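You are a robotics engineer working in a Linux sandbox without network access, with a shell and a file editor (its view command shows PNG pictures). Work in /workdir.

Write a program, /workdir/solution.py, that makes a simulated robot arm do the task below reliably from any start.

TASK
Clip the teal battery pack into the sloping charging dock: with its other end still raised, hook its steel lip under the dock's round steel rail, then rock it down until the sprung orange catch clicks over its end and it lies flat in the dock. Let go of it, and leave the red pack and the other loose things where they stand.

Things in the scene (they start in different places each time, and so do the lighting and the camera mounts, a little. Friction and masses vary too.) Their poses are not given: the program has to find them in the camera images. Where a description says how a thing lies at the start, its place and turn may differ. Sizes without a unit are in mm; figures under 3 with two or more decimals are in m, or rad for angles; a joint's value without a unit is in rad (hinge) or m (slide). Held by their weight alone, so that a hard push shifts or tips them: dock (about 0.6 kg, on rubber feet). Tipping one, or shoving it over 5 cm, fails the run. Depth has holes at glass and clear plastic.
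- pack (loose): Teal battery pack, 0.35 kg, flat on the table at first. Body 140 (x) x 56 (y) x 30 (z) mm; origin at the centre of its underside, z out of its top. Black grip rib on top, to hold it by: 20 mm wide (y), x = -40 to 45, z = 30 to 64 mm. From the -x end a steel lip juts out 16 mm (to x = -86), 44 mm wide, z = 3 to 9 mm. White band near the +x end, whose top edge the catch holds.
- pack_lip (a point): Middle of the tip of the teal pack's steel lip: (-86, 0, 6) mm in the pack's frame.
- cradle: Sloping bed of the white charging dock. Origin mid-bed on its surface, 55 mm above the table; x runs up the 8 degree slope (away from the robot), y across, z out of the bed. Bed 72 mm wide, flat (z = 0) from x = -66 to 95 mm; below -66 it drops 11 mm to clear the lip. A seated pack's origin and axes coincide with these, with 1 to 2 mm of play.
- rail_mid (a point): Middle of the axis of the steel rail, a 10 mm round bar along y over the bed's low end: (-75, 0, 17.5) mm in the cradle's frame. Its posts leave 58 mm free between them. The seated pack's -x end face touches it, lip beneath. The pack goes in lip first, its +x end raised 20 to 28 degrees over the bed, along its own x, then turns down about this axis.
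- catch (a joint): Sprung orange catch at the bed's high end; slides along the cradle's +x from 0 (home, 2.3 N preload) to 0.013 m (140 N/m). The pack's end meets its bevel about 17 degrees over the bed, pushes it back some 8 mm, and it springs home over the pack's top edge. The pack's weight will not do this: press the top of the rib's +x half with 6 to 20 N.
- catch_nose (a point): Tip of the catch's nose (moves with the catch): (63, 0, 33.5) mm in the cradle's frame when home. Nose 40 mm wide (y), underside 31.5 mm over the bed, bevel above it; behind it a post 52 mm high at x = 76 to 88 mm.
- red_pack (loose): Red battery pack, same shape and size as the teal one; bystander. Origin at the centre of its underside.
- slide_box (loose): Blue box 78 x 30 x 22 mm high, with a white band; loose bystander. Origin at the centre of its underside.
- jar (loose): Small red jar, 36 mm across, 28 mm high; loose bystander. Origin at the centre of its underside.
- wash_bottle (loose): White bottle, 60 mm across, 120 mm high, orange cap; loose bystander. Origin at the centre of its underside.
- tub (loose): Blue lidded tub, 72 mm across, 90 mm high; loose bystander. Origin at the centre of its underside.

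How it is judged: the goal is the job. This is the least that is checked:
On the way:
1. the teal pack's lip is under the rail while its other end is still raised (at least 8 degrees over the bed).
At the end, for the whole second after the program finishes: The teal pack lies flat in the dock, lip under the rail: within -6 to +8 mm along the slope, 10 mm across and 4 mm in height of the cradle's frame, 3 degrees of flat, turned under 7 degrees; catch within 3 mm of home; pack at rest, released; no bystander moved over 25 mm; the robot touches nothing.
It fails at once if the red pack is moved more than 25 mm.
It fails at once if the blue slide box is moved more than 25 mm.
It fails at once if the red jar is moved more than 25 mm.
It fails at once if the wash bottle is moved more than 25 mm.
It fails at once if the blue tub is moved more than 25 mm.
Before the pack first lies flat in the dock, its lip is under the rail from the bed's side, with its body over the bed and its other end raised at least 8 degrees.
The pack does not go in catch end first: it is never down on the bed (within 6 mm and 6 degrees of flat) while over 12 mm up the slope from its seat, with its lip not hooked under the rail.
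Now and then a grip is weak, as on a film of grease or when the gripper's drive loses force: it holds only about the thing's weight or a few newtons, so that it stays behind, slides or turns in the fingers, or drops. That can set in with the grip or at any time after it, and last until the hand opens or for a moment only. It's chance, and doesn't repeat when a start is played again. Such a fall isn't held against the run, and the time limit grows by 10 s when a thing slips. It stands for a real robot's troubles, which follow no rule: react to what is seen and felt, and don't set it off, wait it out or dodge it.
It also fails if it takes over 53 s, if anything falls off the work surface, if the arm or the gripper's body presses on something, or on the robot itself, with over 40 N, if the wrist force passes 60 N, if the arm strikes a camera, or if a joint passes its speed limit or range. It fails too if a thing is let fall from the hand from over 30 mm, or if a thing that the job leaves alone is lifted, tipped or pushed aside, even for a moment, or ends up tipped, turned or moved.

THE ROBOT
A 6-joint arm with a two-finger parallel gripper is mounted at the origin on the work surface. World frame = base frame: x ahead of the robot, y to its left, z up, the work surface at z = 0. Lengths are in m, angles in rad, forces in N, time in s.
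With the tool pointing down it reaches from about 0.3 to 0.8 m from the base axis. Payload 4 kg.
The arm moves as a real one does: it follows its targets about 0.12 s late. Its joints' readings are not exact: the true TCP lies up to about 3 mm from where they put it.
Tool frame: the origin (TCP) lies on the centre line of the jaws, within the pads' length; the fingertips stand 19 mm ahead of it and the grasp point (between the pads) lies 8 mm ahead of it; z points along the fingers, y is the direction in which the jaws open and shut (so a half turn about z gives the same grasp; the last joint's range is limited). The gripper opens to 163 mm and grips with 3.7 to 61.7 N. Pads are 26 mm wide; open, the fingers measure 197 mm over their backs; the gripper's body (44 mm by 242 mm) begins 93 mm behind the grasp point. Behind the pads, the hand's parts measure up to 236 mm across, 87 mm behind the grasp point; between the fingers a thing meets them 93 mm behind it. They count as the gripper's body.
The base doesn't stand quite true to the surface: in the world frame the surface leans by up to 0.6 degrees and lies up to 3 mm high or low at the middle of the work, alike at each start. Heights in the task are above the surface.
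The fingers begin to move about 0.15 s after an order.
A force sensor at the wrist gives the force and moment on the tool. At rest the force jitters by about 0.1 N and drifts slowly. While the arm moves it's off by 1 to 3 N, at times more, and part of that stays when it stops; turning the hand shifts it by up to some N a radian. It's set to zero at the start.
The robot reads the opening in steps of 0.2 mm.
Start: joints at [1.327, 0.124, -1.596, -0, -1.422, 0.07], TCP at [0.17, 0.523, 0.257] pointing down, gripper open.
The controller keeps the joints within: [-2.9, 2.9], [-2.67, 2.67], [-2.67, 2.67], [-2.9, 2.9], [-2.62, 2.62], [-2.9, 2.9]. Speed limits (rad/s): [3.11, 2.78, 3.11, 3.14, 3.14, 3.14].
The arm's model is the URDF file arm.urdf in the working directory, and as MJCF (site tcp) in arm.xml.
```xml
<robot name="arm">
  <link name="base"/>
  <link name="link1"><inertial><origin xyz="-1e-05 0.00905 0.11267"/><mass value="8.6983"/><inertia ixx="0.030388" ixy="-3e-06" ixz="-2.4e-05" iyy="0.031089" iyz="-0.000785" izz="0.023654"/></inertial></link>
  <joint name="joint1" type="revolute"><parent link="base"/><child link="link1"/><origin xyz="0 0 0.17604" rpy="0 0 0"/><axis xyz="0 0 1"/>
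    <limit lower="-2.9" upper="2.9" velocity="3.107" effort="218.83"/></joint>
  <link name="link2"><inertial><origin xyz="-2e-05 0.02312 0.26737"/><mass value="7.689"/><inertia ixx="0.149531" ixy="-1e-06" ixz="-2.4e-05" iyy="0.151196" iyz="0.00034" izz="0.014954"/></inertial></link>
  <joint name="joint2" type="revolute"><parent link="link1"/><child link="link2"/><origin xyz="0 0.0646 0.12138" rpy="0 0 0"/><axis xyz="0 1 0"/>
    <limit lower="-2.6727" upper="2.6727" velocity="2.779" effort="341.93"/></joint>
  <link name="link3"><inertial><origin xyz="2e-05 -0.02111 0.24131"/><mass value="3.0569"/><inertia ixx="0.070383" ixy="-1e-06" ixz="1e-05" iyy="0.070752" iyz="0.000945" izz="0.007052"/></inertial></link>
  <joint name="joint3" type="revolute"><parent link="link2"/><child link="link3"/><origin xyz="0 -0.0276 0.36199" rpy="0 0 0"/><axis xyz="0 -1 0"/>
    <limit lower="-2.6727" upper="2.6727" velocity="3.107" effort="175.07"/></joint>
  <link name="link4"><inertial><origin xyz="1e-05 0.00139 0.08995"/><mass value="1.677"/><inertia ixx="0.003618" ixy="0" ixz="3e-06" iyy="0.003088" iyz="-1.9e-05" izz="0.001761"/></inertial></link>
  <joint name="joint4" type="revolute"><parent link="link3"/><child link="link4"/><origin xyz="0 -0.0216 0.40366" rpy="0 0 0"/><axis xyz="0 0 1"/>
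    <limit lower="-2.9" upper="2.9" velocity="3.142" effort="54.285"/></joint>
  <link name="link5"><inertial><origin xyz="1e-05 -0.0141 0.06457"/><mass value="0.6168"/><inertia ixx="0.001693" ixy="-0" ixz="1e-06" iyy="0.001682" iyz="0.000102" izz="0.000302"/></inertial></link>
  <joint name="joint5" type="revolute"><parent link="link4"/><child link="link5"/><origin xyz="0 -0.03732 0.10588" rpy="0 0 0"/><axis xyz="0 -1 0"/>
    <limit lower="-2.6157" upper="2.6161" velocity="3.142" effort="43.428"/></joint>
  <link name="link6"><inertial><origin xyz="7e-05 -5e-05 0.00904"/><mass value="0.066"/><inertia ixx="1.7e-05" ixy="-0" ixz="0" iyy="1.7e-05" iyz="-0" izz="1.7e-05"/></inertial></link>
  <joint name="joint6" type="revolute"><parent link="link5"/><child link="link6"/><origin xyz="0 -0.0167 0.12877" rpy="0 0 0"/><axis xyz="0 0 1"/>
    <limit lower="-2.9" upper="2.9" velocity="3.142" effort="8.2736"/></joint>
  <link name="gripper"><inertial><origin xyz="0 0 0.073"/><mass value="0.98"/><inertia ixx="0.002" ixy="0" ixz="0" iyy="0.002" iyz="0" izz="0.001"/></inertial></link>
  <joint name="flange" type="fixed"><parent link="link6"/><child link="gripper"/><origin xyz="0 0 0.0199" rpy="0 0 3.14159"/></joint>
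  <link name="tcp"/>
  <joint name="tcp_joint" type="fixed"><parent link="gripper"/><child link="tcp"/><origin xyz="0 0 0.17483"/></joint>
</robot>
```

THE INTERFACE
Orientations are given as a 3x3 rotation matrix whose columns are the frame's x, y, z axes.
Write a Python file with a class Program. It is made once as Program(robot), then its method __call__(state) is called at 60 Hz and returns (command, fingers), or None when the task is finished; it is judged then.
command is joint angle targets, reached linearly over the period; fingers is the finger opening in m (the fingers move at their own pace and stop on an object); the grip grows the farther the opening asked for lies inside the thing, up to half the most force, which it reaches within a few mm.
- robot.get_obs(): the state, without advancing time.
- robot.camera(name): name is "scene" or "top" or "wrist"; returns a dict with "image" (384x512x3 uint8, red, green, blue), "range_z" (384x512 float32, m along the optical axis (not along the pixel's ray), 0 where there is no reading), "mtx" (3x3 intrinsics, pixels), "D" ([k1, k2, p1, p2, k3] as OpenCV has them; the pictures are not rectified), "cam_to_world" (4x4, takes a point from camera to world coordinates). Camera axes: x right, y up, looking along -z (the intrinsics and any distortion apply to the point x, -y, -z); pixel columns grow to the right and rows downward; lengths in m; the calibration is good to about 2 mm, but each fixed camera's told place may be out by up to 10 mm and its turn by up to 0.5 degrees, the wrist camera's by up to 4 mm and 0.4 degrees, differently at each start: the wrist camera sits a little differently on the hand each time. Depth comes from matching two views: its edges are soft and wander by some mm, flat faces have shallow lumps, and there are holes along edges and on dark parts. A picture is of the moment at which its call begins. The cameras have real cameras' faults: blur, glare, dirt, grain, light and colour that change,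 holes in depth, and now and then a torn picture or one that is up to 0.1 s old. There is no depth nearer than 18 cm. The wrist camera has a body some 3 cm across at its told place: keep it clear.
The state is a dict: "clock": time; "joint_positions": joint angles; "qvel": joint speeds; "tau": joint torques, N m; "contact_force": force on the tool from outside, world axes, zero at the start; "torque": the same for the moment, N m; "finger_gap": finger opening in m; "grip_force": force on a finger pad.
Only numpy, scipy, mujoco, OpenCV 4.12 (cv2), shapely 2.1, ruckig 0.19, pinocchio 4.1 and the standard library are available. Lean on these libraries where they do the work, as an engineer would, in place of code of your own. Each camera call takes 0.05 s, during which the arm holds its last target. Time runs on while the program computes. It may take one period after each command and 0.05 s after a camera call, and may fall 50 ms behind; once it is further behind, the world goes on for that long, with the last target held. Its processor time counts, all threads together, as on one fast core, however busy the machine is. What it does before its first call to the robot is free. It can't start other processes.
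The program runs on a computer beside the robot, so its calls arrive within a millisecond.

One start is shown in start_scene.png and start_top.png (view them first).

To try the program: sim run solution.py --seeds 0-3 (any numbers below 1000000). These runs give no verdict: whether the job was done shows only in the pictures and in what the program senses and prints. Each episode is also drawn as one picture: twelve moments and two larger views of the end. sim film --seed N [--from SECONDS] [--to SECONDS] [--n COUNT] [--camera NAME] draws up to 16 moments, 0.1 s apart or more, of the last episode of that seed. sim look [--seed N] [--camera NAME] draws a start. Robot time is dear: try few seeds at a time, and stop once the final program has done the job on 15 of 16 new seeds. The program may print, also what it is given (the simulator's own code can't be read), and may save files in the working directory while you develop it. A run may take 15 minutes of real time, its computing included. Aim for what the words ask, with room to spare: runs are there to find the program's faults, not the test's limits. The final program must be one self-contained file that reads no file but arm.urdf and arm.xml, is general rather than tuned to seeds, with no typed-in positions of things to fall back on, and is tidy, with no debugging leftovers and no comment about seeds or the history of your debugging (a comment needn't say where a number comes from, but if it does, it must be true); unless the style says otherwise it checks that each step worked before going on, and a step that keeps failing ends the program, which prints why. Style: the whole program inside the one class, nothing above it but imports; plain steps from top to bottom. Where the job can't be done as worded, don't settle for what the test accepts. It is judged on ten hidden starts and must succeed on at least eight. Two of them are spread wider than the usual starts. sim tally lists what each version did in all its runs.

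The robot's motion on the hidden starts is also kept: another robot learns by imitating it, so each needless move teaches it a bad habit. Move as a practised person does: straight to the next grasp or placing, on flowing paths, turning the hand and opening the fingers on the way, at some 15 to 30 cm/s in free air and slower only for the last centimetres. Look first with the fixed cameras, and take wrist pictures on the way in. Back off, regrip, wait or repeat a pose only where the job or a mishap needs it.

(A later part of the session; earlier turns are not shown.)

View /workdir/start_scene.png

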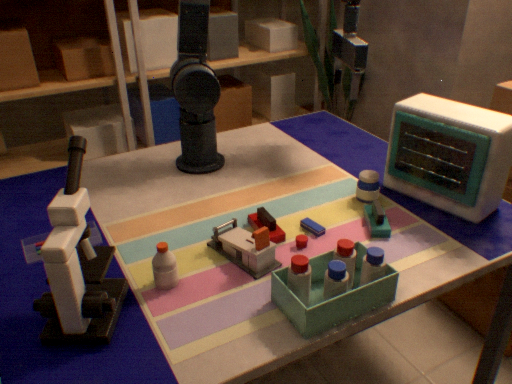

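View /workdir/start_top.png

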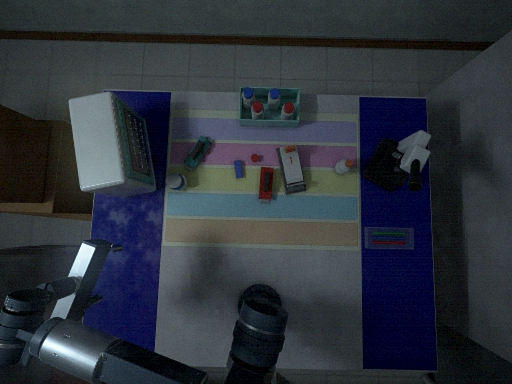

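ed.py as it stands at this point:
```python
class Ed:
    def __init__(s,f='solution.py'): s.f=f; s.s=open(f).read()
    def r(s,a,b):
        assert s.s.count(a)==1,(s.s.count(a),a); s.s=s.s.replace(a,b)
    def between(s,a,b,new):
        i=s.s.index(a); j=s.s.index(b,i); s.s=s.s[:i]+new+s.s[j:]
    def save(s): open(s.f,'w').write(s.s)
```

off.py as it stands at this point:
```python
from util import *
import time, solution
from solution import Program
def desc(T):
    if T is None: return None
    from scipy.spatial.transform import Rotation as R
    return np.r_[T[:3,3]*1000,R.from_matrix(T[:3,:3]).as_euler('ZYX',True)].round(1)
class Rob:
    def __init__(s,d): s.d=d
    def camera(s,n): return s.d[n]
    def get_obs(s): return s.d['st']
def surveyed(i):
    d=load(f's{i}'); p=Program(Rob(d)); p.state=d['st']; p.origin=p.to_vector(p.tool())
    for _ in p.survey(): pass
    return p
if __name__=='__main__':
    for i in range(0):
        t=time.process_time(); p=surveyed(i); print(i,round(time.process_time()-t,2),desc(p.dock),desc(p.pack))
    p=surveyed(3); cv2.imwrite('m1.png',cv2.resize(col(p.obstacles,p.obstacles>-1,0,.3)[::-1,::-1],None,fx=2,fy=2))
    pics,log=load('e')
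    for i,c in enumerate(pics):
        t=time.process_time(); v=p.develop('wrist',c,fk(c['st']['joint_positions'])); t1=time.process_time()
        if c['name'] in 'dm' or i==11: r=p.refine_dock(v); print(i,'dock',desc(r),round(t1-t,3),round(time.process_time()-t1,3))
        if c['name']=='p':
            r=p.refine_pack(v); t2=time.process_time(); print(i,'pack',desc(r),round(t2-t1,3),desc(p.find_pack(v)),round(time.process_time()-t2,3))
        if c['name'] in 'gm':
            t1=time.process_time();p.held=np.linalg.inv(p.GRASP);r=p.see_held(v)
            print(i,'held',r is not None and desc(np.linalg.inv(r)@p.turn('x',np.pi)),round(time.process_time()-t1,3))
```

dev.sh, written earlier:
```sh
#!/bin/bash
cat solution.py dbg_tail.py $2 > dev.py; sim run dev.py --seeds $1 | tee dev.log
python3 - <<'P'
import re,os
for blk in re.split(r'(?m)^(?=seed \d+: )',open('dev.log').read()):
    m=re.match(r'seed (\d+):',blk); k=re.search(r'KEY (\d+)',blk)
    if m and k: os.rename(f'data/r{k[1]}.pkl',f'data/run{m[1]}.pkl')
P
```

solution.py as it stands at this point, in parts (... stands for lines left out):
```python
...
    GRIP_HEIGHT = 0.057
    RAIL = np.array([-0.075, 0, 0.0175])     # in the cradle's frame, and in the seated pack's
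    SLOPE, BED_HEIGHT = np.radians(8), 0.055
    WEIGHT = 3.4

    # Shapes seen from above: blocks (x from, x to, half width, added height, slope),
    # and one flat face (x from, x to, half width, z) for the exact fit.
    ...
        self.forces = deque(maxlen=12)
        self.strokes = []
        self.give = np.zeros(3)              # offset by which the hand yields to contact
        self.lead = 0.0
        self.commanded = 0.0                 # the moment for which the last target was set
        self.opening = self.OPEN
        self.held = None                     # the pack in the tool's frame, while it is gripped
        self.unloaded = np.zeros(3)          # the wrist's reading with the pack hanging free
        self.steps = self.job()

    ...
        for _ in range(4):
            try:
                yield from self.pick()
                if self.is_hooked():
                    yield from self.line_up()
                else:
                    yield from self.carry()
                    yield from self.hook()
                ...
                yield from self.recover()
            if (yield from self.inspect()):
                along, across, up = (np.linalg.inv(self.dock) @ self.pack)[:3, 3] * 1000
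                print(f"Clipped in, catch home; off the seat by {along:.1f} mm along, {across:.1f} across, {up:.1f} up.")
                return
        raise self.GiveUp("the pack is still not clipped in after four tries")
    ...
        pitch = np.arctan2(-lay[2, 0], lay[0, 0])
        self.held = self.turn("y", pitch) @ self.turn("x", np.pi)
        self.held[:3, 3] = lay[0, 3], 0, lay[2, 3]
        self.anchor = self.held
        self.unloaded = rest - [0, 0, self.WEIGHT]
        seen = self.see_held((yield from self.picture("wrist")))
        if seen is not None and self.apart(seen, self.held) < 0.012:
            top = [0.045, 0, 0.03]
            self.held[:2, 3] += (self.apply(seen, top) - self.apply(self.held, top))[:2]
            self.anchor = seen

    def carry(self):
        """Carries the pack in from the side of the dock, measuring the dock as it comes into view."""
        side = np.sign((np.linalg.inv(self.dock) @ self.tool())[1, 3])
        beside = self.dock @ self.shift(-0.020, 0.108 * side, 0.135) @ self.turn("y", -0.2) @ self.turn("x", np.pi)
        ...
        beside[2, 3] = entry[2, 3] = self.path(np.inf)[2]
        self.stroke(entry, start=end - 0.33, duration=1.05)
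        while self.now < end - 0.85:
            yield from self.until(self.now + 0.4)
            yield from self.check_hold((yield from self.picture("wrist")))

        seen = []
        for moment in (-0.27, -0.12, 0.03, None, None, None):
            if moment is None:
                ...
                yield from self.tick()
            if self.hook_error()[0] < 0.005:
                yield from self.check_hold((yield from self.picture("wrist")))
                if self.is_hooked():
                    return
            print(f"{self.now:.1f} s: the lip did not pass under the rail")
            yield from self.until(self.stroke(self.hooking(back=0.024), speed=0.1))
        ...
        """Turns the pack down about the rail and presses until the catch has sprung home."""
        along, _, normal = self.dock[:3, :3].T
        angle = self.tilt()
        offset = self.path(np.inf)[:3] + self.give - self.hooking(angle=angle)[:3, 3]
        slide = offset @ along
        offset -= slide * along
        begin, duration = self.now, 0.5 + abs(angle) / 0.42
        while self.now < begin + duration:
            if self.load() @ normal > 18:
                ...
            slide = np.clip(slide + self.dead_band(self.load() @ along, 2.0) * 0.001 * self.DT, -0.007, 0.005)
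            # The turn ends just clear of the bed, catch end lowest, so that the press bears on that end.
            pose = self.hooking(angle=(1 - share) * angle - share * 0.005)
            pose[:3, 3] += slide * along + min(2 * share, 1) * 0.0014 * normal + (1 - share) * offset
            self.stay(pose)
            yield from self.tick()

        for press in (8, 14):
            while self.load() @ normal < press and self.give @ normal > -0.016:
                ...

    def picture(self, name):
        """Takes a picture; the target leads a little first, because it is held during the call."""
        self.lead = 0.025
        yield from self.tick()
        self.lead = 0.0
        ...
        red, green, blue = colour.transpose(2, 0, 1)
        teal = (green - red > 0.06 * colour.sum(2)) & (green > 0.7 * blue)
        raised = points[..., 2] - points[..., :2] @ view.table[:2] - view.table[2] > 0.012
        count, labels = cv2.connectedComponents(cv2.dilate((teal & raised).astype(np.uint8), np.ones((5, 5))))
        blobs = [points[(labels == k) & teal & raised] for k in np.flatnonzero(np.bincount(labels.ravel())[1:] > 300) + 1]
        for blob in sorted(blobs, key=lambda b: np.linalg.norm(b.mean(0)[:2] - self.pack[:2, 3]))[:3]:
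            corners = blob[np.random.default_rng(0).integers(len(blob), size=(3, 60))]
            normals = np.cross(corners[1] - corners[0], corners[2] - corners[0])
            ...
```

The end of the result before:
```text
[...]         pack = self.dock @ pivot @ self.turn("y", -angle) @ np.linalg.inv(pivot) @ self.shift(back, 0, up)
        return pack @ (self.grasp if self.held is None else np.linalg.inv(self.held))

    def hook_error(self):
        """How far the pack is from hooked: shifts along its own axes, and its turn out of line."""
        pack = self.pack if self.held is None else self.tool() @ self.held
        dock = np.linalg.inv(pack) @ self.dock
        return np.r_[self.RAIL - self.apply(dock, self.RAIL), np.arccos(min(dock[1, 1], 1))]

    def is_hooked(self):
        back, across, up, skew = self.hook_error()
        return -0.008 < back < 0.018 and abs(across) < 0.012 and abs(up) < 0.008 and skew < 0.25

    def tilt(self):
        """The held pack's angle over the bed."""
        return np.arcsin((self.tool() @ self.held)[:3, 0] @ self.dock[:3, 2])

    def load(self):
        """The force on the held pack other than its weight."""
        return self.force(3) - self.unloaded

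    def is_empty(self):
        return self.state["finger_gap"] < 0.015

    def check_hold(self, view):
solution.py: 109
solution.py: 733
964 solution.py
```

```bash
cd /workdir; python3 - <<'E'
from ed import Ed
e=Ed()
e.between("        self.anchor = self.held\n        self.unloaded","    def carry",'''        self.anchor = self.held
        self.unloaded = rest - [0, 0, self.WEIGHT]
        seen = self.see_held((yield from self.picture("wrist")))
        if seen is not None:
            top = [0.045, 0, 0.03]
            centred = self.shift(*(self.apply(seen, top) - self.apply(self.held, top))[:2]) @ self.held
            if self.apart(seen, centred) < 0.004 and self.apart(centred, self.held) < 0.009:
                self.held, self.anchor = centred, seen

''')
e.r('''            yield from self.until(self.now + 0.4)
''','''            yield from self.until(self.now + 0.4)
            if self.state["grip_force"] < 8:
                raise self.Mishap("the grip has gone weak")
''')
e.r('''        offset = self.path(np.inf)[:3] + self.give - self.hooking(angle=angle)[:3, 3]
        slide = offset @ along
        offset -= slide * along
''','''        # Where the end face met the rail is kept; the rest of the offset from the ideal turn fades out.
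        offset = np.r_[self.give, 0, 0, 0] - self.step_to(self.hooking(angle=angle), rewind=False)
        slide = offset[:3] @ along
        offset[:3] -= slide * along
''')
e.r(''' * 0.0014 * normal + (1 - share) * offset
            self.stay(pose)
''',''' * 0.0014 * normal
            self.stay(pose)
            self.origin += (1 - share) * offset
''')
e.r('''                if self.is_hooked():
                    return
''','''                if self.is_hooked() and self.hook_error()[0] < 0.005:
                    return
''')
e.r('''f"Clipped in, catch home; off the seat by {along:.1f} mm along, {across:.1f} across, {up:.1f} up."''','''f"Clipped in, catch home; off the seat: {along:.1f} mm along, {across:.1f} across, {up:.1f} up."''')
e.r('''        blobs = [points[(labels == k) & teal & raised] for k in np.flatnonzero(np.bincount(labels.ravel())[1:] > 300) + 1]
''','''        blobs = [points[(labels == k) & teal & raised] for k in np.flatnonzero(sizes > 300) if k]
''')
e.r('''        count, labels = cv2.connectedComponents(cv2.dilate((teal & raised).astype(np.uint8), np.ones((5, 5))))
''','''        _, labels = cv2.connectedComponents(cv2.dilate((teal & raised).astype(np.uint8), np.ones((5, 5))))
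        sizes = np.bincount(labels.ravel())
''')
e.r('''        self.unloaded = np.zeros(3) ''','''        self.anchor = None                   # the same as the camera last saw it, to tell a slip by
        self.unloaded = np.zeros(3) ''')
e.r("        self.lead = 0.0\n        self.commanded = 0.0 ","        self.lead = 0.0                      # time by which the target runs ahead of the path\n        self.commanded = 0.0 ")
e.r("    WEIGHT = 3.4\n","    WEIGHT = 3.4                             # of the pack, N\n")
e.save()
E
sed -n '436,$p' solution.py; python3 - <<'E'
from off import *
for i in range(20):
    d=load(f's{i}'); a=surveyed(i)
    d['top']=dict(d['top'],range_z=d['top']['range_z']*0); p=Program(Rob(d)); p.state=d['st']; p.origin=p.to_vector(p.tool())
    try:
        for _ in p.survey(): pass
        print(i,desc(np.linalg.inv(a.dock)@p.dock)[[0,1,3]],desc(np.linalg.inv(a.pack)@p.pack)[[0,1,3]])
    except Exception as e: print(i,repr(e))
E
```

```bash
cd /workdir; ./dev.sh 21 i2.py | grep -v -e gap -e drawn; cat > i5.py <<'E'

class Program(Program):
    """dev only: lets the pack slide for a moment in mid carry"""
    def tamper(s,out):
        T=[t for t,n in s.ev if n=='carry']
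        if T and T[0]+.85<s.now<T[0]+.85+.06: return out[0],0.0235
        return out
E
./dev.sh 22 i5.py | grep -v -e gap -e drawn
```

```text
    def check_hold(self, view):
        """Compares the pack in the fingers with how it lay when gripped, and takes account of any slip."""
        last = None
        for again in (False, True, True):
            if again:
                view = yield from self.picture("wrist")
            seen = self.see_held(view)
            if seen is None:
                continue
            if self.apart(seen, self.anchor) < 0.003:
                return
            if last is not None and self.apart(seen, last) < 0.003:
                self.held, self.anchor = seen @ np.linalg.inv(self.anchor) @ self.held, seen
                if self.apart(self.held, np.linalg.inv(self.grasp)) > 0.013:
                    break
                print(f"{self.now:.1f} s: the pack has shifted a little in the fingers")
                return
            last = seen
        else:
            # Where its edges do not show, the top face at its old height is proof enough.
            x, y, z = self.apply(np.linalg.inv(view.tool @ self.held), view.points[::2, ::2]).reshape(-1, 3).T
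            z = z[(np.abs(x - 0.045) < 0.02) & (np.abs(y) < 0.025) & (np.abs(z - 0.03) < 0.02)]
            if last is None and len(z) > 100 and abs(np.median(z) - 0.03) < 0.002:
                return
        raise self.Mishap("the pack has slipped in the fingers")

    def see_held(self, view):
        """The gripped pack's pose in the tool's frame, or None."""
        guess = view.tool @ self.held
        xs = np.arange(0.048, 0.100, 0.001)
        strip = self.grid(xs, np.linspace(-0.02, 0.02, 9), 0.03)
        heights = self.apply(np.linalg.inv(guess), self.sample(view, view.points, self.apply(guess, strip)))[..., 2]
        end = xs[np.cumsum(0.5 - np.mean(heights < 0.015, 0)).argmax()]
        for slid in (end - 0.070, 0.0):
            fit = self.fit_face(view, self.PACK, guess @ self.shift(slid), (0.02, 0.003, 0.01, 0.004, 0.1, 0.01),
                                (0.008, 0.004, 0.003, 0.002), in_hand=True)
            if fit is not None:
                return np.linalg.inv(view.tool) @ fit
        return None

    def hand_points(self):
        """Points on the underside of the hand, in the tool's frame."""
        body = [(x, y, -0.079) for x in (-0.022, 0.022) for y in np.linspace(-0.121, 0.121, 9)]
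        return np.array(body + [(0, -0.04, 0.019), (0, 0, 0.019), (0, 0.04, 0.019), (0.08, -0.022, -0.135)])

    def pack_points(self):
        """Points on the underside of the gripped pack, in the tool's frame."""
        under = [(x, y, 0) for x in np.linspace(-0.086, 0.07, 7) for y in (-0.028, 0, 0.028)]
        return self.apply(np.linalg.inv(self.grasp), under)

    # ------------------------------------------------------------------ seeing

    def picture(self, name):
        """Takes a picture; the target leads a little first, because it is held during the call."""
        self.lead = 0.025
        yield from self.tick()
        self.lead = 0.0
        shot = self.robot.camera(name)
        self.state = self.robot.get_obs()
        return self.develop(name, shot)

    def develop(self, name, shot):
        """Turns a camera's reading into world points and the table's plane."""
        view = SimpleNamespace(image=shot["image"], depth=shot["range_z"],
                               matrix=np.array(shot["mtx"]), distortion=np.array(shot["D"], float),
                               pose=np.array(shot["cam_to_world"]) @ np.diag([1, -1, -1, 1]))
        if name == "wrist":
            # A picture may be late: the tool's pose at its moment follows from the camera's.
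            if self.mount is None:
                self.mount = np.linalg.inv(view.pose) @ self.tool()
            view.tool = view.pose @ self.mount
        if name not in self.rays:
            pixels = np.indices(view.depth.shape, np.float32)[::-1].reshape(2, -1).T
            flat = cv2.undistortPoints(pixels[:, None].copy(), view.matrix, view.distortion)
            self.rays[name] = np.dstack([flat.reshape(*view.depth.shape, 2), np.ones_like(view.depth)])
        view.points = cv2.transform(self.rays[name] * view.depth[..., None], view.pose[:3])
        view.points[view.depth <= 0] = np.nan

        points = view.points[::5, ::5].reshape(-1, 3)
        points = points[(np.abs(points[:, 2]) < 0.04) & (np.hypot(points[:, 0], points[:, 1]) < 0.85)]
        view.table = np.zeros(3)
        if len(points) > 200:
            basis = np.c_[points[:, :2], np.ones(len(points))]
            view.table[2] = np.median(points[:, 2])
            for band in (0.02, 0.01, 0.005, 0.004):
                near = np.abs(basis @ view.table - points[:, 2]) < band
                view.table = np.linalg.lstsq(basis[near], points[near, 2], rcond=None)[0]
        return view

    def project(self, view, points):
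        local = self.apply(np.linalg.inv(view.pose), points)
        x, y = local[..., 0] / local[..., 2], local[..., 1] / local[..., 2]
        k1, k2, p1, p2, k3 = view.distortion
        r2 = np.minimum(x * x + y * y, 1.5)
        radial = 1 + r2 * (k1 + r2 * (k2 + r2 * k3))
        bent = np.stack([x * radial + 2 * p1 * x * y + p2 * (r2 + 2 * x * x),
                         y * radial + 2 * p2 * x * y + p1 * (r2 + 2 * y * y)], -1)
        return (bent * np.diag(view.matrix)[:2] + view.matrix[:2, 2]).astype(np.float32)

    def sample(self, view, image, points, outside=np.nan):
        """Values of a per-pixel array where a 2-d array of world points shows."""
        return cv2.remap(image, self.project(view, points), None, cv2.INTER_NEAREST, borderValue=(outside,) * 3)

    def colours(self, view, points):
        """Colours at a 2-d array of world points."""
        pixels = self.project(view, points)
        return cv2.remap(view.image, pixels, None, cv2.INTER_LINEAR, borderMode=cv2.BORDER_REPLICATE).astype(float)

    def above_table(self, view, stride):
        """The picture's points, with z measured from the table."""
        points = view.points[::stride, ::stride].reshape(-1, 3)
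        points = points[np.isfinite(points[:, 2])]
        points[:, 2] -= points[:, :2] @ view.table[:2] + view.table[2]
        return points

    def height_map(self, view):
        points = self.above_table(view, 1)
        reach = np.hypot(points[:, 0], points[:, 1])
        points = points[(reach > 0.2) & (reach < self.MAP_REACH - 0.01) & (np.abs(points[:, 2] - 0.2) < 0.23)]
        size = round(2 * self.MAP_REACH / self.CELL)
        heights = np.full((size, size), np.nan, np.float32)
        np.fmax.at(heights, self.cell(points), points[:, 2])
        return heights

    def cell(self, points):
        index = np.rint((points[..., :2] + self.MAP_REACH) / self.CELL).astype(int)
        index = np.clip(index, 0, round(2 * self.MAP_REACH / self.CELL) - 1)
        return index[..., 0], index[..., 1]

    def relief(self, shape, x, y, blur):
        """The shape's height over the table, with softened edges."""
        def within(v, low, high):
            return (np.tanh(0.85 * (v - low) / blur) - np.tanh(0.85 * (v - high) / blur)) / 2
        return sum((height + slope * x) * within(x, x0, x1) * within(y, -half, half)
                   for x0, x1, half, height, slope in shape.blocks)

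    def search(self, heights, shape, count):
        """The best matches (x, y, heading) of a shape in a height map, within the arm's reach."""
        x, y = np.meshgrid(np.linspace(-1, 1, 17) * shape.extent[0], np.linspace(-1, 1, 9) * shape.extent[1])
        x, y = x.ravel(), y.ravel()
        wanted = self.relief(shape, x, y, 0.003).astype(np.float32)
        i, j = np.nonzero(np.abs(heights - self.relief(shape, 0.0, 0.0, 0.003)) < 0.018)
        centres = np.c_[i, j] * self.CELL - self.MAP_REACH
        keep = (np.linalg.norm(centres, axis=1) < 0.82) & ((i + j) % 2 == 0)
        centres, start = centres[keep], (i * len(heights) + j)[keep]
        if not len(centres):
            return []
        headings = np.radians(np.arange(-180, 180, 10))
        costs = []
        for heading in headings:
            c, s = np.cos(heading), np.sin(heading)
            steps = np.rint((c * x - s * y) / self.CELL) * len(heights) + np.rint((s * x + c * y) / self.CELL)
            miss = np.minimum(np.abs(heights.ravel()[start[:, None] + steps.astype(int)] - wanted), 0.03)
            known = np.isfinite(miss)
            costs.append((np.where(known, miss, 0).sum(1) + 0.3) / (known.sum(1) + 10))
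        best, heading = np.min(costs, 0), headings[np.argmin(costs, 0)]
        found = []
        while len(found) < count and best.min() < 0.0125:
            k = best.argmin()
            found.append(np.r_[centres[k], heading[k]])
            best[np.linalg.norm(centres - centres[k], axis=1) < 0.055] = np.inf
        return found

    def outline(self, view, shape, guess, blurs, stride=1):
        """Fits a shape standing on the table to the points about it; gives (x, y, heading) and the misfit."""
        def local(place):
            c, s = np.cos(place[2]), np.sin(place[2])
            x, y = points[:, 0] - place[0], points[:, 1] - place[1]
            return c * x + s * y, c * y - s * x

        points = self.above_table(view, stride)
        x, y = local(guess)
        points = points[(np.abs(x) < shape.extent[0] + 0.015) & (np.abs(y) < shape.extent[1] + 0.015)]
        if len(points) < 100:
            return guess, np.inf
        for blur in blurs:
            fit = least_squares(lambda place: self.relief(shape, *local(place), blur) - points[:, 2], guess,
                                loss="soft_l1", f_scale=0.004, x_scale=[0.01, 0.01, 0.1], ftol=2e-3, max_nfev=10)
            guess = fit.x
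        return guess, fit.cost

    def standing(self, view, place):
        """Pose of a thing standing on the table at (x, y, heading)."""
        up = np.r_[-view.table[:2], 1]
        up /= np.linalg.norm(up)
        return self.frame([np.cos(place[2]), np.sin(place[2]), 0], up,
                          [*place[:2], view.table @ [*place[:2], 1]])

    def dock_pose(self, view, place):
        return self.standing(view, place) @ self.shift(z=self.BED_HEIGHT) @ self.turn("y", -self.SLOPE)

    def teal_tint(self, view, pack):
        """Above zero for a teal pack, below for a red one."""
        top = self.grid(np.linspace(-0.065, 0.065, 20), np.linspace(-0.022, 0.022, 8), 0.028)
        red, green, blue = self.colours(view, self.apply(pack, top)).mean((0, 1))
        return (green - red) / (red + green + blue + 1)

    def fit_face(self, view, shape, pose, spread, reaches, in_hand=False):
        """Fits the shape's flat face to the depth on it and to its edges in depth and colour.

        spread is how far the pose may be out (three shifts, three turns, in its own frame) and
        reaches how far each round looks for the edges. Gives None if too little of it is seen.
        """
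        x0, x1, half, top = shape.face
        xs, ys = np.arange(x0 + 0.005, x1 - 0.004, 0.003), np.arange(0.005 - half, half - 0.004, 0.002)
        face = self.grid(xs, ys, top)
        ends = (x0, x1)
        if in_hand:                          # the fingers hide all but the front of the pack
            front = self.grasp[0, 3] + 0.020
            xs, ends = np.linspace(front, x1 - 0.004, 13), (x1,)
            face = self.grid(np.arange(front, x1 - 0.004, 0.001), np.linspace(-0.024, 0.024, 49), top)
        edge = np.array([(x, s * half, top) for s in (-1, 1) for x in xs] + [(x, y, top) for x in ends for y in ys])
        out = np.array([(0, s, 0) for s in (-1, 1) for _ in xs] + [(np.sign(x), 0, 0) for x in ends for _ in ys])
        along = np.cross([0, 0, 1], out)
        # Wide holes in the depth are the hand and its shadow.
        hidden = cv2.erode((view.depth <= 0).astype(np.uint8), np.ones((27, 27)))
        hidden = cv2.dilate(hidden, np.ones((33, 33))) * (not in_hand)

        def look(image, points, outside=np.nan):
            return self.sample(view, image, self.apply(pose, points), outside)

        moved = np.zeros(6)
        for reach in reaches:
            back = np.linalg.inv(pose)
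            eye = self.apply(back, view.pose[:3, 3])
            points = self.apply(back, look(view.points, face)).reshape(-1, 3)
            points = points[np.abs(points[:, 2] - top) < reach]
            if len(points) < 100:
                return None
            level = np.median(points[:, 2])
            steps = np.arange(-reach - 0.002, reach + 0.0021, 0.0004)

            # In depth, an edge is where a line across it leaves the face's plane.
            lines = edge[:, None] + steps[:, None] * out[:, None]
            on_face = np.abs(self.apply(back, look(view.points, lines))[..., 2] - level) < 0.0025
            last = np.cumsum(on_face - 0.5, 1).argmax(1)
            sharp = (last > 2) & (last < len(steps) - 4) & ~look(hidden, lines, 1).any(1)
            marks = [(edge[sharp], steps[last[sharp]] + 0.0008, sharp)]

            # In colour only the silhouette is sure: the bottom edge of a side that faces the camera.
            facing = ((eye - edge) * out).sum(1) > 0
            rim = edge - np.outer(facing, [0, 0, shape.thickness or 0])
            lines = rim[:, None] + steps[:, None] * out[:, None]
            colour = sum(self.colours(view, self.apply(pose, lines + d * along[:, None])) for d in (-0.001, 0, 0.001))
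            change = np.linalg.norm(colour[:, 3:] - colour[:, :-3], axis=2) / 3
            middle = steps[:-3] + 0.0006
            peak = (change * np.exp(-0.5 * (middle / reach) ** 2)).argmax(1)
            sharp = (change[np.arange(len(peak)), peak] > 7) & ~look(hidden, lines, 1).any(1)
            if shape.thickness is None:
                sharp &= ~facing & on_face[:, :5].any(1)
            marks.append((rim[sharp], middle[peak[sharp]], sharp))

            where = np.vstack([mark[0] for mark in marks])
            index = np.concatenate([np.flatnonzero(mark[2]) for mark in marks])
            normals = np.cross(along[index], where - eye)
            normals /= np.linalg.norm(normals, axis=1, keepdims=True)
            misses = np.concatenate([mark[1] for mark in marks]) * (normals * out[index]).sum(1)
            normals = np.vstack([normals, np.tile([0, 0, 1], (len(points), 1))])
            rows = np.c_[normals, np.cross(np.vstack([where, points]), normals)]
            misses = np.r_[misses, points[:, 2] - top]
            trust = np.r_[np.ones(len(where)), np.full(len(points), 1.0 if in_hand else 0.3)] / 0.002 ** 2
            prior = 1 / np.square(spread)
            step = np.zeros(6)
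            for scale in (reach / 2, reach / 3, reach / 4, reach / 4):
                weights = trust / (1 + ((misses - rows @ step) / scale) ** 2) ** 1.5
                step = np.linalg.solve((rows.T * weights) @ rows + np.diag(prior),
                                       (rows.T * weights) @ misses - prior * moved)
            moved += step
            pose = pose @ self.shift(*step[:3]) @ self.turn("xyz", step[3:])

        good = np.unique(index[np.abs(misses - rows @ step)[:len(index)] < 0.0012])
        on_ends = np.count_nonzero(out[good, 0])
        return pose if on_ends >= 10 and len(good) - on_ends >= (12 if in_hand else 20) else None

    def refine_dock(self, view):
        guess = np.r_[self.dock[:2, 3], np.arctan2(self.dock[1, 0], self.dock[0, 0])]
        place, _ = self.outline(view, self.DOCK, guess, (0.008, 0.003), stride=6)
        return self.fit_face(view, self.DOCK, self.dock_pose(view, place), (0.01, 0.01, 0.01, 0.002, 0.002, 0.1),
                             (0.006, 0.003, 0.002))

    def refine_pack(self, view):
        """The pack's pose from a wrist picture, given roughly where it lies."""
        if self.pack[2, 2] < 0.995 or self.pack[2, 3] > 0.02:
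            return self.track_pack(view)
        guess = np.r_[self.pack[:2, 3], np.arctan2(self.pack[1, 0], self.pack[0, 0])]
        place, _ = self.outline(view, self.PACK, guess, (0.008, 0.003), stride=5)
        pack = self.fit_face(view, self.PACK, self.standing(view, place), (0.01, 0.01, 0.01, 0.002, 0.002, 0.1),
                             (0.005, 0.002))
        return None if pack is None or self.teal_tint(view, pack) < -0.02 else self.lip_last(view, pack)

    def track_pack(self, view):
        """The pack's pose at any tilt: where it is thought to be, or else wherever it is in the picture."""
        pack = self.fit_face(view, self.PACK, self.pack, (0.01, 0.01, 0.01, 0.05, 0.05, 0.1), (0.005, 0.003, 0.002))
        return pack if pack is not None and self.rib_misfit(view, pack) < 0.03 else self.find_pack(view)

    def find_pack(self, view):
        """The pack's pose from the teal points of a wrist picture, at any tilt with its rib up."""
        colour = cv2.blur(view.image, (5, 5))[::2, ::2].astype(np.float32)
        points = view.points[::2, ::2]
        red, green, blue = colour.transpose(2, 0, 1)
        teal = (green - red > 0.06 * colour.sum(2)) & (green > 0.7 * blue)
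        raised = points[..., 2] - points[..., :2] @ view.table[:2] - view.table[2] > 0.012
        _, labels = cv2.connectedComponents(cv2.dilate((teal & raised).astype(np.uint8), np.ones((5, 5))))
        sizes = np.bincount(labels.ravel())
        blobs = [points[(labels == k) & teal & raised] for k in np.flatnonzero(sizes > 300) if k]
        for blob in sorted(blobs, key=lambda b: np.linalg.norm(b.mean(0)[:2] - self.pack[:2, 3]))[:3]:
            corners = blob[np.random.default_rng(0).integers(len(blob), size=(3, 60))]
            normals = np.cross(corners[1] - corners[0], corners[2] - corners[0])
            normals /= np.linalg.norm(normals, axis=1, keepdims=True) + 1e-12
            near = np.abs(blob @ normals.T - (normals * corners[0]).sum(1)) < 0.0015
            top = blob[near[:, (near.sum(0) * (np.abs(normals[:, 2]) > 0.7)).argmax()]]
            if len(top) < 100:
                continue
            axes = np.linalg.svd(top - top.mean(0), full_matrices=False)[2]
            plane = self.frame(axes[0], axes[2] * np.sign(axes[2, 2]), top.mean(0))
            centre, size, angle = cv2.minAreaRect(self.apply(np.linalg.inv(plane), top)[:, :2].astype(np.float32))
            if not (0.042 < min(size) < 0.07 and 0.08 < max(size) < 0.155):
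                continue
            guess = plane @ self.shift(*centre, -0.030) @ self.turn("z", np.radians(angle + 90 * (size[0] < size[1])))
            if guess[:3, 0] @ self.pack[:3, 0] < 0:
                guess = guess @ self.turn("z", np.pi)
            slack = max(0.138 - max(size), 0) / 2
            fits = [self.fit_face(view, self.PACK, guess @ self.shift(x), (0.01, 0.01, 0.01, 0.05, 0.05, 0.1),
                                  (0.006, 0.003, 0.002)) for x in (-slack, slack)]
            fits = [fit for fit in fits if fit is not None]
            misfits = [self.rib_misfit(view, fit) for fit in fits]
            if fits and min(misfits) < 0.1:
                return fits[np.argmin(misfits)]
        return None

    def rib_misfit(self, view, pack):
        """Share of the points at the height of the rib's top that are not on it."""
        x, y, z = self.apply(np.linalg.inv(pack), view.points[::2, ::2]).reshape(-1, 3).T
        x = x[(np.abs(x) < 0.09) & (np.abs(y) < 0.012) & (np.abs(z - 0.064) < 0.003)]
        return np.mean(np.abs(x - 0.0025) > 0.0435) if len(x) else 0.09

    def lip_last(self, view, pack):
        """Turns a pose end for end if the lip and the rib show it to be the wrong way round."""
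        x, y, z = self.apply(np.linalg.inv(pack), view.points[::2, ::2]).reshape(-1, 3).T
        lip = (np.abs(np.abs(x) - 0.080) < 0.005) & (np.abs(y) < 0.019)
        rib = (np.abs(np.abs(x) - 0.043) < 0.002) & (np.abs(y) < 0.009) & (np.abs(z - 0.064) < 0.004)
        votes = np.sign(x) * (1.0 * rib + (lip & (np.abs(z) < 0.003)) - (lip & (np.abs(z - 0.009) < 0.003)))
        return pack @ self.turn("z", np.pi) if np.nansum(votes) < -12 else pack

    def catch_is_home(self, view, pack):
        """True if the catch's orange nose is seen over the pack's top, as far as over a seated pack."""
        xs = np.arange(0.050, 0.078, 0.0005)
        strip = self.grid(xs, np.linspace(-0.012, 0.012, 9), 0.0335)
        red, green, blue = np.median(self.colours(view, self.apply(pack, strip)), 0).T
        warmth = (red - blue) / (red + green + blue + 1)
        low, high = np.percentile(warmth, (10, 85))
        nose = xs[np.cumsum((low + high) / 2 - warmth).argmax()]
        return high - low > 0.1 and 0.0572 < nose < 0.0665

    # ------------------------------------------------------------------ moving

    @property
    def now(self):
        return self.state["clock"]

    def force(self, count):
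        return np.mean(list(self.forces)[-count:], 0)

    def tick(self):
        """One control period, minding the grip."""
        yield
        if self.held is not None and self.is_empty():
            raise self.Mishap("the pack has left the fingers")

    def until(self, moment, stop=lambda: False):
        while self.now < moment and not stop():
            yield from self.tick()

    def progress(self, time, duration):
        """Share of a stroke done: an even speed between two smooth ramps."""
        ramp = min(self.RAMP, duration / 2)
        time = np.clip(time, 0, duration)

        def run(t):
            u = np.clip(t / ramp, 0, 1)
            return ramp * (u ** 3 - u ** 4 / 2) + np.maximum(t - ramp, 0)
        return (run(time) - run(time - duration + ramp)) / (duration - ramp)

    def path(self, time, more=()):
        return self.origin + sum(np.multiply.outer(self.progress(time - start, duration), step)
                                 for start, duration, step in [*self.strokes, *more])

    def duration(self, step, speed=SPEED):
        cruise = max(np.linalg.norm(step[:3]) / speed, np.linalg.norm(step[3:]) / self.TURN_RATE, 0.03)
        return cruise + min(self.RAMP, np.sqrt(cruise * self.RAMP))

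    def step_to(self, pose, rewind):
        """Step from the path's end to a pose; rewind lets the spin go the long way round, if it must."""
        end, goal = self.path(np.inf), self.to_vector(pose)
        centre = np.arcsin(self.SIDE_OFFSET / np.hypot(*goal[:2]))
        near = centre if rewind else end[3]
        goal[3] = near + (goal[3] - near + np.pi) % (2 * np.pi) - np.pi
        goal[3] = np.clip(goal[3], centre - self.SPIN_LIMIT, centre + self.SPIN_LIMIT)
        return goal - end

    def stroke(self, pose, start=None, duration=None, speed=SPEED, rewind=False):
        """Adds a stroke that makes the path end at a pose; gives the time at which it ends."""
        self.origin = self.origin + sum(step for at, length, step in self.strokes if at + length <= self.now)
        self.strokes = [(at, length, step) for at, length, step in self.strokes if at + length > self.now]
        step = self.step_to(pose, rewind)
        step[:3] -= self.give
        start = self.now if start is None else max(start, self.now)
        duration = duration or self.duration(step, speed)
        self.strokes.append((start, duration, step))
        return start + duration

    def travel(self, pose, points, onward=None):
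        """Crosses to a pose, no higher than is needed for points of the tool's frame to clear everything.

        If the path is to go onward at the same height, it stays at that height. Gives the time it ends.
        """
        step = self.step_to(pose, rewind=True)
        across, upward = step * [1, 1, 0, 1, 1, 1], np.eye(6)[2]
        crossing = self.duration(across)
        beyond = None if onward is None else (self.step_to(onward, rewind=True) - step) * [1, 1, 0, 1, 1, 1]
        plans = []
        for extra in np.arange(0, 0.121, 0.015):
            rise = step[2] + extra
            for wait in (0.0, 0.3, 0.45, 0.6) if rise > 0 else (0.0,):
                end = self.now + wait + crossing
                lift = max(self.duration(rise * upward), 0 if rise > 0 else crossing)
                plan = [(self.now, lift, rise * upward), (self.now + wait, crossing, across)]
                if onward is None and extra:
                    sink = self.duration(extra * upward)
                    plan.append((end - sink / 2, sink, -extra * upward))
                ahead = plan + ([] if onward is None else [(end - 0.33, 1.05, beyond)])
                plans.append((self.intrusion(ahead, points), plan))
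                if plans[-1][0] <= 0:
                    break
            if plans[-1][0] <= 0:
                break
        least = min(depth for depth, _ in plans)
        plan = next(plan for depth, plan in plans if depth <= least + 0.002)
        self.strokes += plan
        return max(start + duration for start, duration, _ in plan)

    def intrusion(self, plan, points):
        """How far a plan takes points of the tool's frame into the margin over the things on the table."""
        path = self.path(np.arange(self.now, max(at + length for at, length, _ in plan), 0.06), plan)
        world = points @ self.rotation(path).transpose(0, 2, 1) + path[:, None, :3]
        strayed = np.linalg.norm(world[..., :2] - world[0, :, :2], axis=-1)
        depth = self.obstacles[self.cell(world)] + np.minimum(strayed * 2, 0.022) - world[..., 2]
        return np.max(depth[strayed > 0.006], initial=0)

    def stay(self, pose):
        self.origin = self.path(np.inf) + self.step_to(pose, rewind=False)
        self.strokes, self.give = [], np.zeros(3)

    def brake(self):
        """Replaces the path by a smooth stop."""
        here = self.path(self.now)
        speed = (self.path(self.now + self.DT) - here) / self.DT
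        self.origin = here + np.r_[self.give, 0, 0, 0] - speed * 0.125
        self.strokes, self.give = [(self.now - 0.25, 0.5, speed * 0.25)], np.zeros(3)

    def tool(self, joints=None):
        self.data.qpos[:] = self.state["joint_positions"] if joints is None else joints
        mujoco.mj_kinematics(self.model, self.data)
        pose = self.shift(*self.data.site_xpos[0])
        pose[:3, :3] = self.data.site_xmat[0].reshape(3, 3)
        return pose

    def solve(self, target, joints, rounds):
        """Joint angles for a tool pose, near the given ones."""
        jacobian = np.zeros((6, 6))
        for _ in range(rounds):
            pose = self.tool(joints)
            mujoco.mj_comPos(self.model, self.data)
            mujoco.mj_jacSite(self.model, self.data, jacobian[:3], jacobian[3:], 0)
            twist = Rotation.from_matrix(target[:3, :3] @ pose[:3, :3].T).as_rotvec()
            error = np.r_[target[:3, 3] - pose[:3, 3], twist]
            step = np.linalg.solve(jacobian.T @ jacobian + 1e-5 * np.eye(6), jacobian.T @ error)
            joints = joints + np.clip(step, -0.3, 0.3)
        return joints

    # ------------------------------------------------------------------ geometry

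    @staticmethod
    def rotation(vector):
        x, y, _, spin, pitch, roll = vector.T
        return Rotation.from_euler("ZYX", np.stack([spin + np.arctan2(y, x), -pitch, np.pi + roll], -1)).as_matrix()

    def to_pose(self, vector):
        pose = self.shift(*vector[:3])
        pose[:3, :3] = self.rotation(vector)
        return pose

    @staticmethod
    def to_vector(pose):
        heading, dip, roll = Rotation.from_matrix(pose[:3, :3] * [1, -1, -1]).as_euler("ZYX")
        return np.r_[pose[:3, 3], heading - np.arctan2(pose[1, 3], pose[0, 3]), -dip, roll]

    @staticmethod
    def shift(x=0.0, y=0.0, z=0.0):
        pose = np.eye(4)
        pose[:3, 3] = x, y, z
        return pose

    @staticmethod
    def turn(axes, angles):
        pose = np.eye(4)
        pose[:3, :3] = Rotation.from_euler(axes, angles).as_matrix()
        return pose

    def frame(self, ahead, up, origin):
        left = np.cross(up, ahead)
        left /= np.linalg.norm(left)
        pose = self.shift(*origin)
        pose[:3, :3] = np.c_[np.cross(left, up), left, up]
        return pose

    @staticmethod
    def grid(xs, ys, z):
        return np.stack(np.meshgrid(xs, ys, z), -1)[:, :, 0]

    @staticmethod
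    def apply(pose, points):
        return np.asarray(points) @ pose[:3, :3].T + pose[:3, 3]

    def apart(self, a, b):
        """The larger of the distances between two poses at the pack's two ends."""
        ends = [self.RAIL, -self.RAIL]
        return np.linalg.norm(self.apply(a, ends) - self.apply(b, ends), axis=1).max()

    def between(self, a, b):
        pose = (a + b) / 2
        return self.frame(pose[:3, 0], pose[:3, 2] / np.linalg.norm(pose[:3, 2]), pose[:3, 3])

    @staticmethod
    def dead_band(value, band):
        return value - np.clip(value, -band, band)
0 [-33.2  -1.4 179.2] [ 9.4  0.8 -0.9]
1 [  1.9 -14.9   2.7] [-2.2 14.   2.1]
2 [-12.9   2.7  -0.4] [-12.7  12.8   2.2]
3 [-2.7  5.6  3. ] [ 7.1  4.  -1.1]
4 [  63.3 -523.  -157.8] [-9.5  2.1  1. ]
5 [ 5.3 -3.2  0.8] [  2.  -11.2   3.5]
6 GiveUp('the dock and the teal pack are not both to be seen')
7 [-9.3 12.3  0.5] [  9.6 -14.8  -1.8]
8 [-17.9   6.1  -2.4] [-2.9 -9.1  0.2]
9 [ 28.7 232.7 162.1] [17.9  0.8 -1.3]
10 [ -28.2    9.3 -179.5] [-10.4   6.1   4.7]
11 [  75.7 -310.6 -178.8] [-3.8 -6.5 -0.9]
12 [-12.  169.5 144.9] [-6.4  0.9  0.3]
13 [-80.9 254.7 169.8] [-17.5  -9.6   3.3]
14 [-2.2 -3.9 -1.7] [ 4.8 -2.9  0.6]
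15 [ 126.3 -152.7 -150.7] [-0.   1.4 -0.8]
16 GiveUp('the dock and the teal pack are not both to be seen')
17 [  10.6 -559.    56.3] [  2.9 -17.1  -0.1]
18 [  54.7 -467.7  147.4] [4.9 0.1 3.2]
19 [ -55.  -213.8  139.9] [10.2 23.5 -1.2]
```

```text
seed 21: ran (19.55 s, 0.13 s of it while the program computed)
  peaks (forces smoothed over 0.04 s; joint_speed as a share of its limit): {'wrist_N': 11.04, 'joint_speed': 0.58}
  printed:
    [2.55] pack 583.1 192.3 3.2 -122.7 0.0 -0.6
    [3.00] pack 582.4 191.2 3.4 -122.9 0.1 -0.6
    [3.87] held 9.2 -0.5 57.1 -0.0 -3.9 -0.0 | was 7.6 -0.0 57.2 -0.0 -3.9 0.0
    4.3 s: the grip has gone weak
    [9.03] track (dock frame) -28.2 381.7 -64.6 -107.0 -2.9 -8.0
    [9.10] pack 585.5 206.0 3.4 -119.4 0.1 -0.6
    [9.70] pack 585.6 205.5 3.4 -119.4 0.1 -0.6
    [10.58] held 8.6 -0.4 56.8 -0.0 -4.2 0.0 | was 7.8 -0.0 57.0 -0.0 -4.0 0.0
    [11.05] held 8.7 -0.5 56.9 -0.0 -4.1 0.0 | was 8.7 -0.4 57.1 -0.0 -4.0 0.0
    [11.53] held 8.0 -0.4 56.9 -0.0 -4.1 0.1 | was 8.7 -0.4 57.1 -0.0 -4.0 0.0
    [12.02] held 8.7 -0.5 56.8 -0.0 -4.2 0.0 | was 8.7 -0.4 57.1 -0.0 -4.0 0.0
    [12.65] dock 518.5 -176.9 58.3 -11.4 -7.7 -0.0 | tool y 128
    [12.80] dock 518.4 -176.8 58.3 -11.2 -7.8 0.1 | tool y 110
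    [12.82] held 8.0 -0.6 56.8 -0.0 -4.1 0.0 | was 8.7 -0.4 57.1 -0.0 -4.0 0.0
    [13.23] held 7.8 -0.5 56.8 0.0 -4.1 0.0 | was 8.7 -0.4 57.1 -0.0 -4.0 0.0
    [14.98] held 7.9 -0.4 56.9 0.0 -4.0 0.0 | was 8.7 -0.4 57.1 -0.0 -4.0 0.0
    [14.98] hook err [0.7 0.  0.  0. ]
    [17.25] catch True -0.4 0.1 -0.6 0.0 0.3 -0.0
    [18.25] track (dock frame) 2.3 -0.0 -0.5 0.3 0.0 0.4
    [18.25] catch True 2.3 -0.0 -0.5 0.3 0.0 0.4
    Clipped in, catch home; off the seat: 2.3 mm along, -0.0 across, -0.5 up.
    KEY 4891160843
1 run
seed 22: ran (16.09 s, 0.12 s of it while the program computed)
  peaks (forces smoothed over 0.04 s; joint_speed as a share of its limit): {'wrist_N': 15.97, 'joint_speed': 0.75}
  printed:
    [2.59] pack 512.8 106.4 0.2 -110.3 0.0 -0.3
    [3.04] pack 512.9 106.3 0.4 -110.6 0.0 -0.4
    [3.91] held 8.0 -0.1 56.7 0.0 -4.4 -0.0 | was 7.9 -0.0 57.2 -0.0 -4.0 0.0
    [4.38] held 8.0 -0.2 56.7 0.0 -4.4 0.0 | was 8.2 -0.1 57.2 -0.0 -4.0 0.0
    [4.84] held 8.1 -0.2 56.8 -0.0 -4.3 0.0 | was 8.2 -0.1 57.2 -0.0 -4.0 0.0
    5.1 s: the pack has left the fingers
    [5.88] found (dock frame) -8.5 229.2 -44.4 -72.3 -8.6 -16.4
    [5.88] track (dock frame) -8.5 229.2 -44.4 -72.3 -8.6 -16.4
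    [6.17] track (dock frame) -8.5 229.0 -44.3 -72.3 -8.5 -16.6
    [6.17] pack 492.8 42.4 16.8 -68.9 -10.6 -8.8
    [6.62] track (dock frame) -8.7 229.2 -44.9 -72.5 -8.6 -16.1
    [6.62] pack 492.8 42.6 16.1 -69.1 -10.6 -8.2
    [7.49] held 7.8 -0.2 57.3 -0.0 -4.5 0.0 | was 8.0 -0.0 57.7 -0.0 -4.0 0.0
    [7.96] held 7.6 -0.2 57.2 -0.0 -4.6 0.0 | was 8.0 -0.2 57.7 -0.0 -4.0 0.0
    [8.43] held 7.9 -0.1 57.5 -0.0 -4.3 0.0 | was 8.0 -0.2 57.7 -0.0 -4.0 0.0
    [9.07] dock 518.3 -177.5 54.7 5.0 -8.0 0.1 | tool y 122
    [9.22] dock 518.4 -177.6 54.7 5.1 -8.0 0.2 | tool y 108
    [9.24] held 9.0 -0.3 57.2 0.0 -4.6 0.0 | was 8.0 -0.2 57.7 -0.0 -4.0 0.0
    [9.66] held 8.0 -0.2 57.3 -0.0 -4.4 0.0 | was 8.0 -0.2 57.7 -0.0 -4.0 0.0
    [11.36] held 7.9 -0.2 57.2 -0.1 -4.6 0.1 | was 8.0 -0.2 57.7 -0.0 -4.0 0.0
    [11.36] hook err [ 0.6 -0.   0.   0.2]
    [12.93] catch False -0.1 -1.3 1.0 -0.2 -0.0 0.0
    [13.79] catch True 0.2 -0.5 -0.4 0.0 0.2 -0.0
    [14.79] track (dock frame) 1.7 -0.3 -0.2 0.2 0.0 0.3
    [14.79] catch True 1.7 -0.3 -0.2 0.2 0.0 0.3
    Clipped in, catch home; off the seat: 1.7 mm along, -0.3 across, -0.2 up.
    KEY 4911460366
1 run
```

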